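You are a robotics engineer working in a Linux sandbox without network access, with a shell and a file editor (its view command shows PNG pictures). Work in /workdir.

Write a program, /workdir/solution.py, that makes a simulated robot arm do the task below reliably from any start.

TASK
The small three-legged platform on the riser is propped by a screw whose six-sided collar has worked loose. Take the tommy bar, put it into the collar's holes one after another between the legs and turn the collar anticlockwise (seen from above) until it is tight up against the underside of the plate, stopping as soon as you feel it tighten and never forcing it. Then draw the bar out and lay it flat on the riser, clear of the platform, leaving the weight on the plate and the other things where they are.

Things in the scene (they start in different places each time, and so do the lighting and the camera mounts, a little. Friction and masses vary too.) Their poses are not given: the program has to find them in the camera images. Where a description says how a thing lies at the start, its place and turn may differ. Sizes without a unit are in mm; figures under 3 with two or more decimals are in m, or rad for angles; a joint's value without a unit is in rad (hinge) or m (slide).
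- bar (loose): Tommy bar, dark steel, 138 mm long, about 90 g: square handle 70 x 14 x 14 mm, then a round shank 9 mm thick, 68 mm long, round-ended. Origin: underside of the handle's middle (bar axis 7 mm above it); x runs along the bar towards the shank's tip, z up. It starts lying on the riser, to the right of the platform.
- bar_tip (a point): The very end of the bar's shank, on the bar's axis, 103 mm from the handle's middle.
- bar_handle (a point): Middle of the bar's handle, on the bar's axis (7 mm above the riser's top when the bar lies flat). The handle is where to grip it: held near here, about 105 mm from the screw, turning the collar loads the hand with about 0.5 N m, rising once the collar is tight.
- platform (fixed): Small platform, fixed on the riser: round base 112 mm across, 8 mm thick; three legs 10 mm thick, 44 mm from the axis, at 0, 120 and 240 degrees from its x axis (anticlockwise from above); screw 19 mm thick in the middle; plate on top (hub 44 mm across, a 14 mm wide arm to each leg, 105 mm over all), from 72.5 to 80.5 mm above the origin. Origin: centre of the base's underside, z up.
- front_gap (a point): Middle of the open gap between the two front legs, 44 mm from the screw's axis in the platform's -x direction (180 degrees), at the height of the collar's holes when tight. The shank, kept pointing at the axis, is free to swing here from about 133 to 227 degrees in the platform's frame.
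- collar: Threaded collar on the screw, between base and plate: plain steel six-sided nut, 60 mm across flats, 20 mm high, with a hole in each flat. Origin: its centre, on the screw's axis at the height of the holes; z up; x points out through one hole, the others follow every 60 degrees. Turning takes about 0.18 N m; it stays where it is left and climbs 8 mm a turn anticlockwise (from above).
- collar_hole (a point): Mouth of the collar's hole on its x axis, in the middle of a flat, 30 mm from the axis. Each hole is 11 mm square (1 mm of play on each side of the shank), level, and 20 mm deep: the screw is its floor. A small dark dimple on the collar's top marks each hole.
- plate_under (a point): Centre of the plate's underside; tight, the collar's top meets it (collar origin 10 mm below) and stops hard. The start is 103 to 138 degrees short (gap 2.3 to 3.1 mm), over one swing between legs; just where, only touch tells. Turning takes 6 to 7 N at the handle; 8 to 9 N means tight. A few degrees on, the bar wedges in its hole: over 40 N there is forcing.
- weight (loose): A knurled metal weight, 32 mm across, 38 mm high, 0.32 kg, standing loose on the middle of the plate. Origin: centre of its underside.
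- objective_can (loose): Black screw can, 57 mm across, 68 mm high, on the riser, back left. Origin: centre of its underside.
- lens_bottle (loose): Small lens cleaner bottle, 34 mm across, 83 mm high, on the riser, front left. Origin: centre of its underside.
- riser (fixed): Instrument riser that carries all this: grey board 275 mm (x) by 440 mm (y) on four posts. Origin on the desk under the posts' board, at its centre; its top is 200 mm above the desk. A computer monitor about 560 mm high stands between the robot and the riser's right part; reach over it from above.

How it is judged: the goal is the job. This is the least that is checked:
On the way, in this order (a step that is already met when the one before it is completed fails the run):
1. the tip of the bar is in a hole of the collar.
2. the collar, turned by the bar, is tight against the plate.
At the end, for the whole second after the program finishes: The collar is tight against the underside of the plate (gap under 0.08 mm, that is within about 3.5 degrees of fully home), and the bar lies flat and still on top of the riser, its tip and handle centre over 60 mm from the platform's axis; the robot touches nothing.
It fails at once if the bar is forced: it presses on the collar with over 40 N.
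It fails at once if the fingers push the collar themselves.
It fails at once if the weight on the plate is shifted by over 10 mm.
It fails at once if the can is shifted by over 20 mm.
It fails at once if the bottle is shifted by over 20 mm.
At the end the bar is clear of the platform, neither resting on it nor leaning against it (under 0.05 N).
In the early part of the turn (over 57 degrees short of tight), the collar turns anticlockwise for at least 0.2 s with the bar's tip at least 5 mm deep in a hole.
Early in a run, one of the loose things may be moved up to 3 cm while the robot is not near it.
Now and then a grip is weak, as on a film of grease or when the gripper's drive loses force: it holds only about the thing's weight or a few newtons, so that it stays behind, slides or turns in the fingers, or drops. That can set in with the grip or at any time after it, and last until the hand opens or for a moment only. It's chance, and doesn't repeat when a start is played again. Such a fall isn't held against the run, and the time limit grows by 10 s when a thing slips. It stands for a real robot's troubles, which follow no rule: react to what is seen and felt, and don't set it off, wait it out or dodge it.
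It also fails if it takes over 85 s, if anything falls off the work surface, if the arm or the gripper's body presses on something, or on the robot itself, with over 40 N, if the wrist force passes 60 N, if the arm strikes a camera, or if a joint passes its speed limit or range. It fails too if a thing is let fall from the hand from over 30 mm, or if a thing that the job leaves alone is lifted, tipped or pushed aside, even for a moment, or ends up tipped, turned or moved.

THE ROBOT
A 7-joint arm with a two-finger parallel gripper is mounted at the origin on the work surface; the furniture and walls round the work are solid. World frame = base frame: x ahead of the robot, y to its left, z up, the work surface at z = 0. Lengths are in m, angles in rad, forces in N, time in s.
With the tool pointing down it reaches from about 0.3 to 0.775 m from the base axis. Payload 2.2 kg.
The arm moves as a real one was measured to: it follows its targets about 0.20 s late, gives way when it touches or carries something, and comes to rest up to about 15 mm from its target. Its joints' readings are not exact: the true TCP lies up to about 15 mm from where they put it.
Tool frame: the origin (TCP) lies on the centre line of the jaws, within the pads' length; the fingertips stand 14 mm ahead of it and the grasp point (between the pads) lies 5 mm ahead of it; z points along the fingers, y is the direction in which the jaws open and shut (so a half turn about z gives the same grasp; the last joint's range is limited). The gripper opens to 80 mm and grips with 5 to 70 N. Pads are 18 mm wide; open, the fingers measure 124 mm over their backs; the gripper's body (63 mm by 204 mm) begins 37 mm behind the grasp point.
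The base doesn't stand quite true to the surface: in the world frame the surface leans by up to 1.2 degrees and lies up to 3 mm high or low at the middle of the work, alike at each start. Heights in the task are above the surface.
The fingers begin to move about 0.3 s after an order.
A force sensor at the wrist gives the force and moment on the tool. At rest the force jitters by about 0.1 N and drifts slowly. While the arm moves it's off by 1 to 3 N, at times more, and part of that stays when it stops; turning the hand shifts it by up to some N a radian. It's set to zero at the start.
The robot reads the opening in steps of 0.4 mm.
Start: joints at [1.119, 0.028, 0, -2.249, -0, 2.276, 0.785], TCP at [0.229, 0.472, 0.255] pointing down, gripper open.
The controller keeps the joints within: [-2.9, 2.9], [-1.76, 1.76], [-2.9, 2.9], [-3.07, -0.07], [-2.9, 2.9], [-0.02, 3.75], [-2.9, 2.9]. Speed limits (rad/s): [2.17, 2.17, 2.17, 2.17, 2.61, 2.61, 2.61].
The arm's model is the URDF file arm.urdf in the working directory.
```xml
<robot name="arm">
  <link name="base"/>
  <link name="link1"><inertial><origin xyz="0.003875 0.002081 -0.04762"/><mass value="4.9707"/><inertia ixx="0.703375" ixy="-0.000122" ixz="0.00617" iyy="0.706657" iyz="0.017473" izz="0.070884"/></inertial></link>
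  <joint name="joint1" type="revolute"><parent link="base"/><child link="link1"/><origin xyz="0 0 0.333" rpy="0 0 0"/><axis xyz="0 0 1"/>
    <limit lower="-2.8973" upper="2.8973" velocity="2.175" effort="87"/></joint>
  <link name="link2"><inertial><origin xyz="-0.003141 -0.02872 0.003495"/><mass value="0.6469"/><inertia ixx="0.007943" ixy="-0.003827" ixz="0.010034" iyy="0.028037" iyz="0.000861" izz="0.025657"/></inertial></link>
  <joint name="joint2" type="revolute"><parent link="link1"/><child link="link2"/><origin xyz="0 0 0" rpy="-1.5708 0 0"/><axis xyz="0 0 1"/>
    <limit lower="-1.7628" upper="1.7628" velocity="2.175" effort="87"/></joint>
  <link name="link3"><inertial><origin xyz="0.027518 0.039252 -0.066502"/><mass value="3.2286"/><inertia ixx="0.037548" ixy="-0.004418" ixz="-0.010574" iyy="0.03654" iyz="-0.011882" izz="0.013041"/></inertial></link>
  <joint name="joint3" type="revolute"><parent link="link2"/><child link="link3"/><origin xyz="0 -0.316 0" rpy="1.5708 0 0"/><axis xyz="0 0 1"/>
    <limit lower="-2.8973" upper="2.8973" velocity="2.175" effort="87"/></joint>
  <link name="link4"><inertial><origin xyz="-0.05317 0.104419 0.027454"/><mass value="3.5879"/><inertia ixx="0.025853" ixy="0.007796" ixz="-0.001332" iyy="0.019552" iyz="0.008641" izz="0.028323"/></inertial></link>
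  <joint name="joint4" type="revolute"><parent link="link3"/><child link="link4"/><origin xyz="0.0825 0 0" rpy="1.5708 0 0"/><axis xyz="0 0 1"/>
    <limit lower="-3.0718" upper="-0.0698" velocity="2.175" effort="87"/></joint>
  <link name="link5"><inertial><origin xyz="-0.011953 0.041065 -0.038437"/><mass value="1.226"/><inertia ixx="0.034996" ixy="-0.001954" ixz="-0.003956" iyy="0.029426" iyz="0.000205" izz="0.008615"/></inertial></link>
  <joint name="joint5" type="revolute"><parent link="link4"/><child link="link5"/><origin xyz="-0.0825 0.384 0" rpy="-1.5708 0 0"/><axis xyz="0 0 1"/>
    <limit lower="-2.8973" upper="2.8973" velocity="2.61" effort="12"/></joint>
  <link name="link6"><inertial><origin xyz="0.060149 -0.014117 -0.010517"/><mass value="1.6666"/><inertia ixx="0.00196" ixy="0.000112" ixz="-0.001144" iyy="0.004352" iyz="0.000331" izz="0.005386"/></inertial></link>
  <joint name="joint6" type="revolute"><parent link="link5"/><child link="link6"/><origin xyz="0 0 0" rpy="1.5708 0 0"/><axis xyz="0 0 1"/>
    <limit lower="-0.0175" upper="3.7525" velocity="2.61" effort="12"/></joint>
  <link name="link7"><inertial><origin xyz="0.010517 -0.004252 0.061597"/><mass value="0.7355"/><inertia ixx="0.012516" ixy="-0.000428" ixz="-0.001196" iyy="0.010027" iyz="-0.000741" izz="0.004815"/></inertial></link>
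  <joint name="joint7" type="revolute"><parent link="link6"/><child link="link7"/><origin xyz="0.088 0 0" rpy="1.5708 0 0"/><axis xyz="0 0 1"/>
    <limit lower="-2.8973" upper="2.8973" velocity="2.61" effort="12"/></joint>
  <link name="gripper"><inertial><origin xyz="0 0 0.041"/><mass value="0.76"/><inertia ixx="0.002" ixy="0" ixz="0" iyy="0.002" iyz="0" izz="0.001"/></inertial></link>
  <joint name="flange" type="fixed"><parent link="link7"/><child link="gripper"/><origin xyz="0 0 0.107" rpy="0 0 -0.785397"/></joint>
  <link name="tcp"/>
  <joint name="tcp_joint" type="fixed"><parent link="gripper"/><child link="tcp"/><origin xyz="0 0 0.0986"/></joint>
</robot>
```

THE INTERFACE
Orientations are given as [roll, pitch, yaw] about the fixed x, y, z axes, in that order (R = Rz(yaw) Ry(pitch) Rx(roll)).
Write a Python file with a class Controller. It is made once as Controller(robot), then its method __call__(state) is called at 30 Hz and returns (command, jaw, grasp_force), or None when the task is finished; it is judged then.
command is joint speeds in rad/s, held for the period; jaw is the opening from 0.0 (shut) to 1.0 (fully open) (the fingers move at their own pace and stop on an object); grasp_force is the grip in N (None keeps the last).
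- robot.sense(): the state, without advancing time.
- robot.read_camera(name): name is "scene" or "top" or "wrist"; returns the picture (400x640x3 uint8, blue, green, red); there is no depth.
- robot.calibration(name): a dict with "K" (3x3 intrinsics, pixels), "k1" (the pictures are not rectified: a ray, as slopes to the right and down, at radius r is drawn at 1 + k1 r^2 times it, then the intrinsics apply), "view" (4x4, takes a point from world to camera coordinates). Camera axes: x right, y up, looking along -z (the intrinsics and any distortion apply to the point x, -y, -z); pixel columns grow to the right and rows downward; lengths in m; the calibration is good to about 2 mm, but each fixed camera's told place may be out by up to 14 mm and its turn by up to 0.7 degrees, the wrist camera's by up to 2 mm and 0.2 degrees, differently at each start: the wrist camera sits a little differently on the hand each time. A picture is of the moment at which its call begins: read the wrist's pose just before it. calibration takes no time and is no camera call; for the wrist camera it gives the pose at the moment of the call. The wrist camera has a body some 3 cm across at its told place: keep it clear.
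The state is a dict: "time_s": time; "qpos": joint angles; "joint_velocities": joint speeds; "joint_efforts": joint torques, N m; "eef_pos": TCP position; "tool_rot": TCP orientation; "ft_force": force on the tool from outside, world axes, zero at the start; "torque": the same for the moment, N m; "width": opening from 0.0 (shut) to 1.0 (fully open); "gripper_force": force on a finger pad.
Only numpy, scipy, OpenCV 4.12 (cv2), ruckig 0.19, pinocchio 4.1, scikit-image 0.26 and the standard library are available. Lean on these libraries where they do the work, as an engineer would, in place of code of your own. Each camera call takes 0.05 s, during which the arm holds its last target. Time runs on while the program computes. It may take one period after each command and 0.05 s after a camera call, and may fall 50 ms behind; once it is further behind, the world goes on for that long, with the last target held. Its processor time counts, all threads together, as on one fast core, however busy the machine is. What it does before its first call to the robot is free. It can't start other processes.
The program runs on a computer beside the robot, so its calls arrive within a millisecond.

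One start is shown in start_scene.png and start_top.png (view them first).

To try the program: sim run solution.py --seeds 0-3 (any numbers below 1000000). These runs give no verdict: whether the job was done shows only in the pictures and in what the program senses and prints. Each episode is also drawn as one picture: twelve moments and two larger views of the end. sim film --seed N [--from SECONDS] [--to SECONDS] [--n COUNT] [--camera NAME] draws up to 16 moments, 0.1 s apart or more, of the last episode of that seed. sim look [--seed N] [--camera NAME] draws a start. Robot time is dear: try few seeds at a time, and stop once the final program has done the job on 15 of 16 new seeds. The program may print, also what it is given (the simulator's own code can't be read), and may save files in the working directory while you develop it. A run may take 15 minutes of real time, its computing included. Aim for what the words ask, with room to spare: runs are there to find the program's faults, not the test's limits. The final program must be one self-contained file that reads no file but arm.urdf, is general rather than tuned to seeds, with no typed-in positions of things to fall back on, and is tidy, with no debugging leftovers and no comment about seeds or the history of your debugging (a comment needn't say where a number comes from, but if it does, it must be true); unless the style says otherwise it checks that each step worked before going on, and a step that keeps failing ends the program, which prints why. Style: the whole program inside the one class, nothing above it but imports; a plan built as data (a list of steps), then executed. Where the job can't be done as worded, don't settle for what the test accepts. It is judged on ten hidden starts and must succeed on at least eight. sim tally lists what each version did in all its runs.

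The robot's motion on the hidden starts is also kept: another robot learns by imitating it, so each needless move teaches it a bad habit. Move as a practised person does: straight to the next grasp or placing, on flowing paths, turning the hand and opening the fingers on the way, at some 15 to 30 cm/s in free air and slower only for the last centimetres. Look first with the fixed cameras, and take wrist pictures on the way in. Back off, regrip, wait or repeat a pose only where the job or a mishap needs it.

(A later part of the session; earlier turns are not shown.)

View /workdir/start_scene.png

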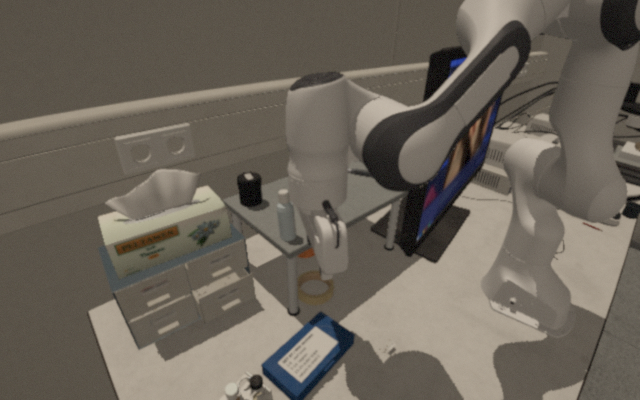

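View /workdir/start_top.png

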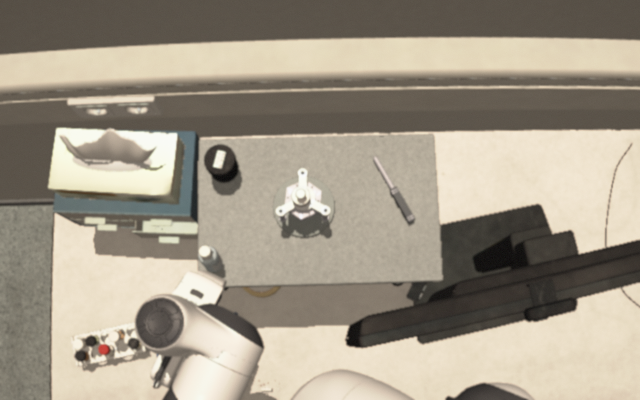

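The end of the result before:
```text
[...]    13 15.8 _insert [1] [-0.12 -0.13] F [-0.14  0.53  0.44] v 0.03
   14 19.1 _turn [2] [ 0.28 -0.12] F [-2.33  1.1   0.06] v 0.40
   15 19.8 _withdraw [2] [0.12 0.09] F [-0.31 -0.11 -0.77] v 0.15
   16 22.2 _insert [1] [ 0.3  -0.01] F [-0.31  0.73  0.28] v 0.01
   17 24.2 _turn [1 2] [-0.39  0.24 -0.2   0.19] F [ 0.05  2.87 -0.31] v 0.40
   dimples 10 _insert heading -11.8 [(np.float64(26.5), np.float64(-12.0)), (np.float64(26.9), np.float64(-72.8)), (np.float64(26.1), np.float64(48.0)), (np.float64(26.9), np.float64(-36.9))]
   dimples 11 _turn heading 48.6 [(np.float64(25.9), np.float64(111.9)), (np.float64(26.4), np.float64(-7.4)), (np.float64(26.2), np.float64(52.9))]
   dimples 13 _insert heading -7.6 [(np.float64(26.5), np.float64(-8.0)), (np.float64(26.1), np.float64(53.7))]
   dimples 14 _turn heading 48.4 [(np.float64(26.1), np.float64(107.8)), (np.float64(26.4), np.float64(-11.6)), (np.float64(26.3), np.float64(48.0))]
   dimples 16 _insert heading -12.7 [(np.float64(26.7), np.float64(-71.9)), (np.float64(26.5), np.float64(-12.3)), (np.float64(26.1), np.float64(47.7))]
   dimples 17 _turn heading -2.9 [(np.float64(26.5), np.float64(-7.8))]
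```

```bash
cd /workdir && cat > dev/a16.py <<'E'
from dev.a11 import *
c,W,log=mk(int(sys.argv[1]));ims=[]
for i in eval(sys.argv[2]):
    p=W[i];v=p['v'];im=cv2.resize(np.uint8(255*(p['im']/255)**.8),None,fx=1.5,fy=1.5,interpolation=cv2.INTER_CUBIC)
    h=c._leg_heads(c.cal)
    for u in c._project(v,h): cv2.drawMarker(im,tuple(np.int32(u*1.5+.75)),(0,0,255),0,10)
    for u in c._project(v,c._spots(v,h.mean(0),.06,.0005,.0053,.2)[0]): cv2.circle(im,tuple(np.int32(u*1.5+.75)),3,(0,255,0))
    a=np.linspace(0,6.28,200)
    for u in c._project(v,c.axis+np.c_[.056*np.cos(a),.056*np.sin(a),a*0+.008]): cv2.circle(im,tuple(np.int32(np.clip(u,-1e4,1e4)*1.5+.75)),1,(255,0,0))
    ims.append(im[:400])
cv2.imwrite('dev/w.png',np.vstack([np.hstack(ims[i:i+2]) for i in range(0,len(ims),2)]))
E
python -m dev.a16 2 "[4,5,8,9,10,11,14,15]"
```

View /workdir/dev/w.png

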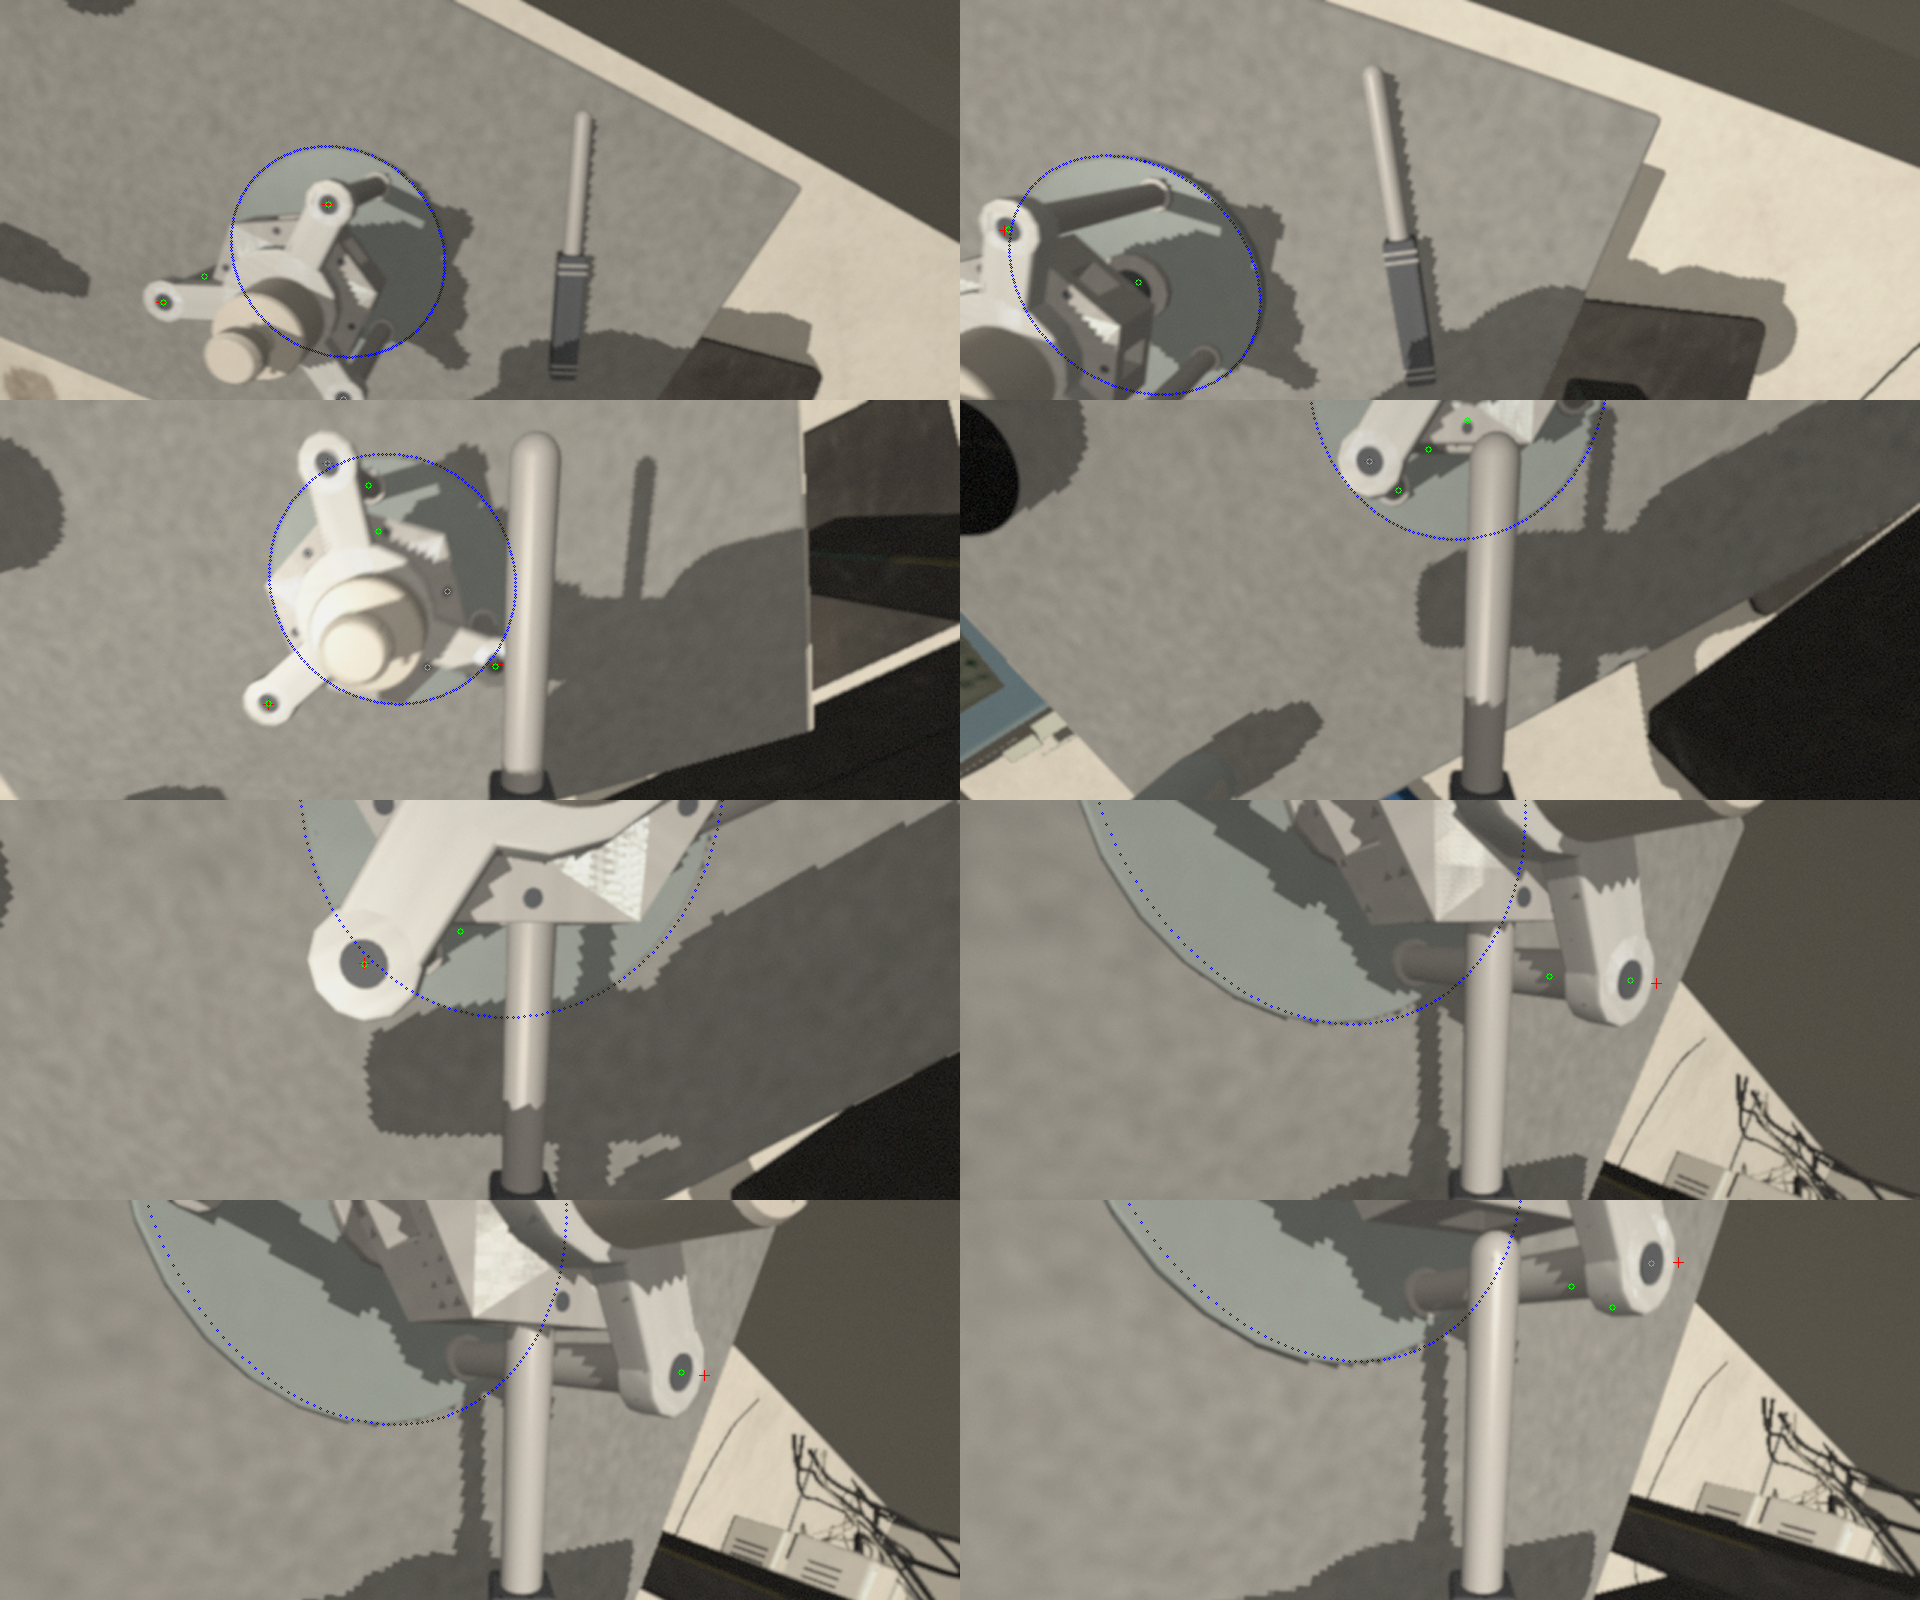

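```bash
cd /workdir && cat > dev/a17.py <<'E'
from dev.a11 import *
from scipy.optimize import least_squares
np.set_printoptions(precision=2,suppress=True,linewidth=200)
runs=[]
for n in map(int,sys.argv[2:]):
    c,W,log=mk(n);obs=[];cal0=c.cal.copy()
    for i,p in enumerate(W[:20]):
        v=p['v'];h=c._leg_heads(c.cal);s,m=c._spots(v,h.mean(0),.06,.0005,.0053,.2)
        if not len(s): continue
        g=np.linalg.norm(h[:,None]-s,axis=2);L=np.nonzero(g.min(1)<.007)[0];N=g.argmin(1)[L]
        if len(L): obs.append((i,p,L,c._project(v,s[N])))
    runs.append((n,c,obs,cal0))
mode=sys.argv[1]
for n,c,obs,cal0 in runs:
    sig=np.r_[np.repeat([0.015,0.015,0.0012,0.002,0.05,0.05,0.04],[7,2,3,3,2,1,1]),[.03*('t' in mode)],[.002*('b' in mode)]*7,[.0005*('c' in mode)]*7,[.01*('k' in mode)]*2];m0=np.r_[np.zeros(15),cal0[15:],np.zeros(17)]
    def res(x):
        cal=m0+sig*x;out=[]
        for i,p,L,px in obs:
            st=p['st'];q=st['qpos']+cal[19]*st['joint_velocities']+cal[20:27]*np.tanh(st['joint_velocities']/.02)+cal[27:34]*st['joint_efforts']
            K=p['v'].K.copy();K[:2,:2]*=1+cal[34]
            out.append(c._project(p['v']._replace(K=K,k1=p['v'].k1+cal[35],from_work=c._wrist_from_work(q,cal)),c._leg_heads(cal)[L])-px)
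        return out
    f=least_squares(lambda x:np.r_[x,(lambda r:r/(1+(r/2)**2)**.25)(np.vstack(res(x)).ravel()/.25)],np.zeros(36));cal=m0+sig*f.x
    print('run',n,cal[:19]*1e3,'extra',cal[19:][sig[19:]>0]*1e3,round(f.cost,1))
    if 'v' in mode:
      for (i,p,L,px),r in zip(obs,res(f.x)): print('  ',i,'%.1f'%p['st']['time_s'],p['step'],L,r.ravel(),'v %.2f'%np.abs(p['st']['joint_velocities']).max())
E
for m in - t b c k; do echo == $m; python -m dev.a17 $m 1 2 3 4; done; python -m dev.a17 v 2 4
```

```text
== -
run 1 [  -1.34    2.41    3.69   -5.94   28.88  -13.38    9.24    9.09  -10.65    0.3    -1.97    0.05   -1.37    1.88    0.16  477.53  262.45  210.38 -142.95] extra [] 19.7
run 2 [  -1.09   15.16   -6.5    -4.15   21.04  -11.42    7.08    3.98   -4.42    2.5    -2.35    1.12    1.23    3.13    0.13  445.01  231.46  211.47 -115.72] extra [] 40.8
run 3 [  0.21   2.76   3.9   -6.82  29.36 -15.43   7.24   6.92 -16.69  -1.47  -0.96   0.29  -1.06  -0.54   0.13 467.27 253.64 212.33 -76.85] extra [] 14.8
run 4 [ -1.7    2.47   3.26  -8.84  29.45 -14.7    8.71   6.88 -14.36  -0.2   -0.69   0.62   2.01   2.75   0.15 484.07 322.69 210.36 159.92] extra [] 56.9
== t
run 1 [  -1.37    2.29    4.06   -5.8    29.09  -13.58    9.19    9.    -10.98    0.25   -1.94   -0.13   -1.38    1.89    0.16  477.35  262.56  210.47 -142.69] extra [-0.15] 19.6
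run 2 [  -1.1     6.25    3.88   -7.77   27.27  -11.41    7.63   10.    -11.24    0.89   -1.59   -0.69    1.37   -0.15    0.14  441.41  229.02  211.27 -115.45] extra [-3.66] 15.8
run 3 [  0.29   3.07   2.11  -6.94  29.52 -15.1    7.45   6.21 -14.99  -1.35  -1.06   0.68  -1.13  -0.57   0.13 467.99 253.91 211.96 -77.32] extra [0.61] 14.6
run 4 [ -1.97   3.     3.71  -8.22  29.49 -11.86   7.76  12.44 -13.2   -0.17  -0.48  -0.29   1.19  -0.38   0.14 485.04 321.23 212.56 162.48] extra [-3.74] 16.7
== b
run 1 [  -1.46    2.37    2.91   -5.55   29.44  -13.81    8.95    6.44  -10.64    0.2    -1.92   -0.24   -0.78    1.71    0.16  477.45  263.52  210.35 -142.37] extra [-0.09  0.11 -0.    0.03 -0.11  0.02 -0.37] 18.5
run 2 [  -1.39   13.64    0.26   -3.35   22.58  -12.79    6.67    7.08   -8.1     1.84   -1.94    1.86    0.19    1.28    0.12  442.88  230.98  209.72 -113.73] extra [-0.92 -1.5  -0.31 -0.88 -0.07 -0.44 -1.56] 24.2
run 3 [  0.52   2.96   0.35  -8.68  28.66 -15.6    6.89   6.37 -13.18  -1.38  -0.99   0.47  -1.58  -0.2    0.12 468.24 253.05 211.95 -78.67] extra [-0.09  0.07 -0.1   0.25  0.32  0.23 -0.7 ] 11.3
run 4 [ -2.46   2.71   4.08  -6.82  32.57 -13.3    6.1    9.51 -11.13   0.11  -0.65   1.41  -0.44  -0.2    0.11 485.84 323.56 208.79 165.53] extra [-0.76  0.56 -0.19 -0.58 -0.75 -0.16 -0.74] 25.9
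== c
run 1 [  -1.17    2.19    4.18   -7.03   28.54  -11.9     9.35    9.85  -11.71    0.22   -1.96   -0.1    -1.59    0.83    0.17  477.23  261.65  210.54 -143.88] extra [-0.07  0.03 -0.04  0.02 -0.09  0.01 -0.24] 17.3
run 2 [  -0.93   15.86    0.65   -3.95   22.8    -6.86    8.34    8.08   -8.87    1.74   -2.43    2.18    1.2     2.99    0.15  443.29  230.05  208.37 -116.6 ] extra [-0.   -0.13 -0.11 -0.27 -0.21 -0.72 -0.12] 30.9
run 3 [  1.36   2.25  -3.16 -12.42  24.18  -9.05   8.61  10.65 -12.3   -1.36  -1.14   0.16  -1.04  -0.71   0.15 469.28 249.23 211.69 -83.33] extra [-0.09  0.11 -0.28  0.09  0.22  0.52  0.06] 8.5
run 4 [ -2.26 -16.12  12.7   -5.    30.74 -11.24   7.81  18.49 -13.03  -0.2   -0.57   1.5    2.79   1.65   0.14 484.75 320.76 207.5  164.61] extra [-0.15  0.71 -0.02 -0.07 -0.96 -0.3   0.37] 37.2
== k
run 1 [  -1.34    2.28    3.56   -5.87   28.89  -13.47    9.2     9.07  -10.85    0.3    -1.98    0.04   -1.35    1.96    0.16  477.48  262.5   210.54 -142.91] extra [-0.34  0.4 ] 19.7
run 2 [  -1.22   14.58   -5.58   -3.44   21.32  -12.42    6.85    4.48   -5.73    2.21   -2.45    1.62    1.29    3.4     0.12  444.41  231.76  211.91 -114.86] extra [-4.35 -1.08] 40.0
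run 3 [  0.31   3.98   2.23  -7.41  30.09 -14.72   7.34   5.56 -15.62  -1.11  -0.9   -0.35  -2.29  -1.27   0.13 467.94 253.92 212.3  -77.47] extra [5.34 1.36] 12.8
run 4 [ -1.68   0.11   3.89  -8.77  29.59 -15.16   8.7    9.95 -16.74  -0.27  -0.69   0.78   2.24   2.47   0.15 483.3  321.8  211.76 159.84] extra [-3.09  1.1 ] 56.5
run 2 [  -1.09   15.16   -6.5    -4.15   21.04  -11.42    7.08    3.98   -4.42    2.5    -2.35    1.12    1.23    3.13    0.13  445.01  231.46  211.47 -115.72] extra [] 40.8
   0 2.6 _set_out [0 1 2] [ 0.07  0.07 -0.06  0.39  0.22  0.17] v 0.91
   1 2.8 _set_out [0 1 2] [-0.45 -0.04  0.1  -0.08 -0.02 -0.06] v 0.48
   2 3.0 _set_out [0 1 2] [-0.13  0.08  0.3  -0.07 -0.09 -0.1 ] v 0.45
   3 3.2 _set_out [0 1 2] [ 0.16  0.04  0.1  -0.1  -0.01 -0.09] v 0.23
   4 3.5 _pick_up [0 1 2] [-0.14 -0.13 -0.3  -0.23 -0.37 -0.24] v 0.29
   5 4.2 _pick_up [0 2] [-0.06  0.35 -0.29  0.73] v 0.30
   8 7.3 _carry [0 1 2] [ 0.24 -0.3   0.09  0.14  0.7  -2.12] v 1.45
   9 7.9 _carry [1] [-1.23  0.18] v 0.28
   10 9.6 _insert [1] [ 0.04 -0.15] v 0.01
   13 16.0 _insert [1] [-0.04  0.18] v 0.01
   16 24.5 _check_end [2] [ 1.33 -0.07] v 0.07
run 4 [ -1.7    2.47   3.26  -8.84  29.45 -14.7    8.71   6.88 -14.36  -0.2   -0.69   0.62   2.01   2.75   0.15 484.07 322.69 210.36 159.92] extra [] 56.9
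   0 2.4 _set_out [0 1 2] [ 0.01 -0.1  -0.17 -0.06  0.09  0.04] v 1.09
   1 2.6 _set_out [1 2] [-0.05  0.18  0.31  0.31] v 0.91
   2 2.8 _set_out [1 2] [-1.74 -0.16 -1.25 -0.24] v 0.33
   3 3.0 _set_out [1 2] [-1.09 -0.01 -0.89 -0.01] v 0.40
   4 3.5 _pick_up [2] [-0.08  0.6 ] v 0.56
   8 7.1 _carry [1 2] [ 2.32 -0.05  2.95 -0.26] v 1.10
   9 7.6 _carry [1] [ 0.22 -1.  ] v 0.27
   10 9.3 _insert [1] [-0.1   0.04] v 0.02
   11 12.7 _turn [2] [ 0.28 -0.03] v 0.36
   12 13.4 _withdraw [2] [-0.08  0.08] v 0.14
   13 15.8 _insert [1] [-0.05 -0.16] v 0.03
   14 19.1 _turn [2] [ 0.19 -0.16] v 0.40
   15 19.8 _withdraw [2] [0.03 0.12] v 0.15
   16 22.2 _insert [1] [ 0.36 -0.05] v 0.01
   17 24.2 _turn [1 2] [-0.32  0.24 -0.07  0.15] v 0.40
```

```bash
cd /workdir && cat > dev/a18.py <<'E'
exec(open('dev/a17.py').read().split('mode=')[0])
for n,c,obs,cal0 in runs:
    sig=np.r_[np.repeat([0.015,0.015,0.0012,0.002,0.05,0.05,0.04],[7,2,3,3,2,1,1]),.005,[.003]*len(obs)];m0=np.r_[np.zeros(15),cal0[15:],np.zeros(1+len(obs))]
    def res(x):
        cal=m0+sig*x;out=[]
        for k,(i,p,L,px) in enumerate(obs):
            st=p['st'];q=st['qpos']+(cal[19]+cal[20+k])*st['joint_velocities']
            out.append(c._project(p['v']._replace(from_work=c._wrist_from_work(q,cal)),c._leg_heads(cal)[L])-px)
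        return out
    f=least_squares(lambda x:np.r_[x,(lambda r:r/(1+(r/2)**2)**.25)(np.vstack(res(x)).ravel()/.15)],np.zeros(len(sig)));cal=m0+sig*f.x
    print('run',n,cal[:20]*1e3,round(f.cost,1));sd=np.sqrt(np.diag(np.linalg.inv(f.jac.T@f.jac)))*sig
    for k,((i,p,L,px),r) in enumerate(zip(obs,res(f.x))): print('  ',i,'%.4f'%p['st']['time_s'],p['step'],L,r.ravel(),'v %.2f'%np.abs(p['st']['joint_velocities']).max(),'dt %.1f +- %.1f'%(1e3*(cal[19]+cal[20+k]),1e3*sd[20+k]))
E
python -m dev.a18 - 1 2 3 4
```

```text
run 1 [  -1.24    2.28    6.08   -6.05   28.77  -12.33    9.6    10.6   -11.95    0.35   -2.01    0.08   -1.77    1.34    0.17  477.29  261.86  210.19 -143.28    0.67] 29.3
   0 2.5667 _set_out [0 1 2] [ 0.01  0.12 -0.19  0.08  0.31 -1.49] v 0.93 dt 1.2 +- 1.4
   1 2.7833 _set_out [0 1 2] [-0.03  0.07  0.01 -0.09  0.01  0.02] v 0.41 dt -0.2 +- 1.0
   2 3.0000 _set_out [0 1 2] [-0.04 -0.07 -0.01 -0.01  0.05  0.02] v 0.33 dt 0.4 +- 1.0
   3 3.2167 _set_out [0 1 2] [-0.08 -0.02 -0.03 -0.07  0.6  -0.42] v 0.23 dt 0.2 +- 1.3
   4 3.4667 _pick_up [0 1 2] [-0.07  0.06 -0.08 -0.    0.18  0.06] v 0.36 dt -0.5 +- 1.3
   8 6.8500 _carry [1 2] [ 0.07  0.   -0.04  0.08] v 1.21 dt 0.0 +- 1.1
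   9 7.4000 _carry [1] [ 0.02 -0.  ] v 0.31 dt 0.4 +- 1.5
   10 9.0833 _insert [1 2] [ 0.04 -0.16  0.02  0.1 ] v 0.01 dt 1.0 +- 2.8
   11 11.8667 _turn [2] [-0.02  0.  ] v 0.38 dt 0.9 +- 2.6
   12 12.5167 _withdraw [2] [-0.03 -0.01] v 0.15 dt 0.1 +- 1.3
   13 14.9667 _insert [1] [ 0.05 -0.02] v 0.01 dt 0.7 +- 2.9
   14 18.3833 _turn [2] [-0.06  0.01] v 0.24 dt 1.1 +- 2.9
   15 19.0333 _withdraw [2] [0.09 0.02] v 0.15 dt 0.6 +- 1.3
   16 21.5167 _insert [1] [ 0.01 -0.05] v 0.00 dt 0.8 +- 3.0
   17 23.5667 _turn [1] [-0.24  0.16] v 0.34 dt 4.4 +- 2.2
   18 24.2167 _withdraw [1] [-0.   -0.01] v 0.13 dt -0.2 +- 1.3
run 2 [  -1.08    4.16    0.31   -8.78   27.85  -12.73    6.91    9.99   -8.91    1.06   -1.56   -1.02    1.53   -0.8     0.12  442.12  228.78  211.77 -115.47   -3.48] 21.9
   0 2.5667 _set_out [0 1 2] [ 0.12  0.   -0.16  0.08  0.06 -0.02] v 0.91 dt -3.5 +- 1.7
   1 2.7833 _set_out [0 1 2] [-0.15 -0.03  0.11 -0.12  0.04 -0.04] v 0.48 dt -3.1 +- 1.3
   2 3.0000 _set_out [0 1 2] [-0.05  0.07  0.13  0.   -0.06  0.05] v 0.45 dt -2.4 +- 1.2
   3 3.2167 _set_out [0 1 2] [ 0.04  0.05 -0.04 -0.02 -0.01  0.06] v 0.23 dt -2.7 +- 1.2
   4 3.4667 _pick_up [0 1 2] [ 0.02  0.01 -0.   -0.04 -0.02  0.02] v 0.29 dt -3.7 +- 1.2
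   5 4.1500 _pick_up [0 2] [-0.03  0.04 -0.03 -0.1 ] v 0.30 dt -4.0 +- 1.5
   8 7.3167 _carry [0 1 2] [ 0.04  0.1  -0.24  0.03  0.08 -1.74] v 1.45 dt -4.3 +- 1.2
   9 7.8667 _carry [1] [-0.05 -0.02] v 0.28 dt -5.2 +- 2.0
   10 9.5500 _insert [1] [-0.05  0.03] v 0.01 dt -3.7 +- 2.9
   13 16.0000 _insert [1] [ 0.1  -0.02] v 0.01 dt -3.5 +- 2.9
   16 24.4833 _check_end [2] [0.01 0.  ] v 0.07 dt -3.5 +- 2.5
run 3 [  0.62   3.08   7.52  -9.15  28.   -12.39   7.61  13.59 -17.08  -1.47  -0.93  -0.05  -1.86  -1.82   0.13 467.33 250.23 212.75 -78.69  -0.1 ] 15.9
   0 2.5750 _set_out [0 1 2] [ 0.02  0.05  0.05  0.03 -0.06  0.09] v 0.92 dt -0.9 +- 1.4
   1 2.7917 _set_out [0 1 2] [-0.05 -0.01  0.06  0.05 -0.01 -0.13] v 0.42 dt -1.2 +- 1.3
   2 3.0083 _set_out [0 1 2] [-0.01  0.03  0.08  0.01 -0.11  0.04] v 0.31 dt 0.8 +- 1.2
   3 3.2250 _set_out [0 1 2] [ 0.08 -0.13  0.06  0.04 -0.03 -0.03] v 0.18 dt 1.5 +- 1.2
   4 3.4750 _pick_up [0 1 2] [ 0.06 -0.08 -0.    0.09 -0.01 -0.06] v 0.25 dt 1.1 +- 1.2
   5 4.1583 _pick_up [2] [0.02 0.2 ] v 0.31 dt 0.1 +- 1.9
   8 6.6583 _carry [1 2] [0.03 0.03 0.02 0.04] v 1.73 dt -1.1 +- 1.4
   11 11.1750 _turn [2] [0.07 0.06] v 0.63 dt -1.2 +- 2.5
   13 14.2750 _insert [1] [0.01 0.04] v 0.01 dt -0.5 +- 2.8
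   14 17.6250 _turn [2] [ 0.06 -0.03] v 0.37 dt -1.0 +- 2.7
   16 20.7250 _insert [1] [ 0.01 -0.02] v 0.01 dt 0.1 +- 2.9
   17 24.5750 _turn [2] [-0.27 -0.13] v 0.21 dt 0.3 +- 3.0
   19 29.0750 _check_end [2] [-0.71 -0.12] v 0.07 dt 0.7 +- 2.7
run 4 [ -1.97   4.27   5.78  -8.42  30.14 -13.11   7.9   10.03 -15.15  -0.11  -0.46  -0.98   0.41  -0.03   0.14 484.21 321.95 212.11 162.24  -2.06] 19.3
   0 2.3667 _set_out [0 1 2] [ 0.04  0.08 -0.15 -0.01  0.04  0.09] v 1.09 dt -1.6 +- 1.8
   1 2.5833 _set_out [1 2] [ 0.02  0.08 -0.01  0.09] v 0.91 dt -3.4 +- 1.4
   2 2.8000 _set_out [1 2] [-0.06 -0.32  0.04 -0.4 ] v 0.33 dt -3.8 +- 1.0
   3 3.0167 _set_out [1 2] [-0.01 -0.06  0.03 -0.11] v 0.40 dt -2.8 +- 1.0
   4 3.4667 _pick_up [2] [-0.03  0.14] v 0.56 dt -1.5 +- 1.3
   8 7.0833 _carry [1 2] [-0.03  0.    0.07  0.08] v 1.10 dt -4.7 +- 1.1
   9 7.6333 _carry [1] [ 0.01 -0.04] v 0.27 dt -5.2 +- 1.6
   10 9.3500 _insert [1] [-0.07  0.02] v 0.02 dt -2.3 +- 2.7
   11 12.7333 _turn [2] [ 0.01 -0.  ] v 0.36 dt -2.5 +- 1.8
   12 13.3833 _withdraw [2] [-0.04  0.03] v 0.14 dt 0.4 +- 1.4
   13 15.8333 _insert [1] [ 0.05 -0.08] v 0.03 dt -0.6 +- 2.4
   14 19.1167 _turn [2] [-0.02 -0.06] v 0.40 dt -1.8 +- 2.0
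   15 19.7667 _withdraw [2] [0.1  0.04] v 0.15 dt 0.6 +- 1.4
   16 22.2500 _insert [1] [ 0.42 -0.06] v 0.01 dt -1.3 +- 2.8
   17 24.1667 _turn [1 2] [-0.34  0.41 -0.04 -0.04] v 0.40 dt -1.2 +- 2.1
```

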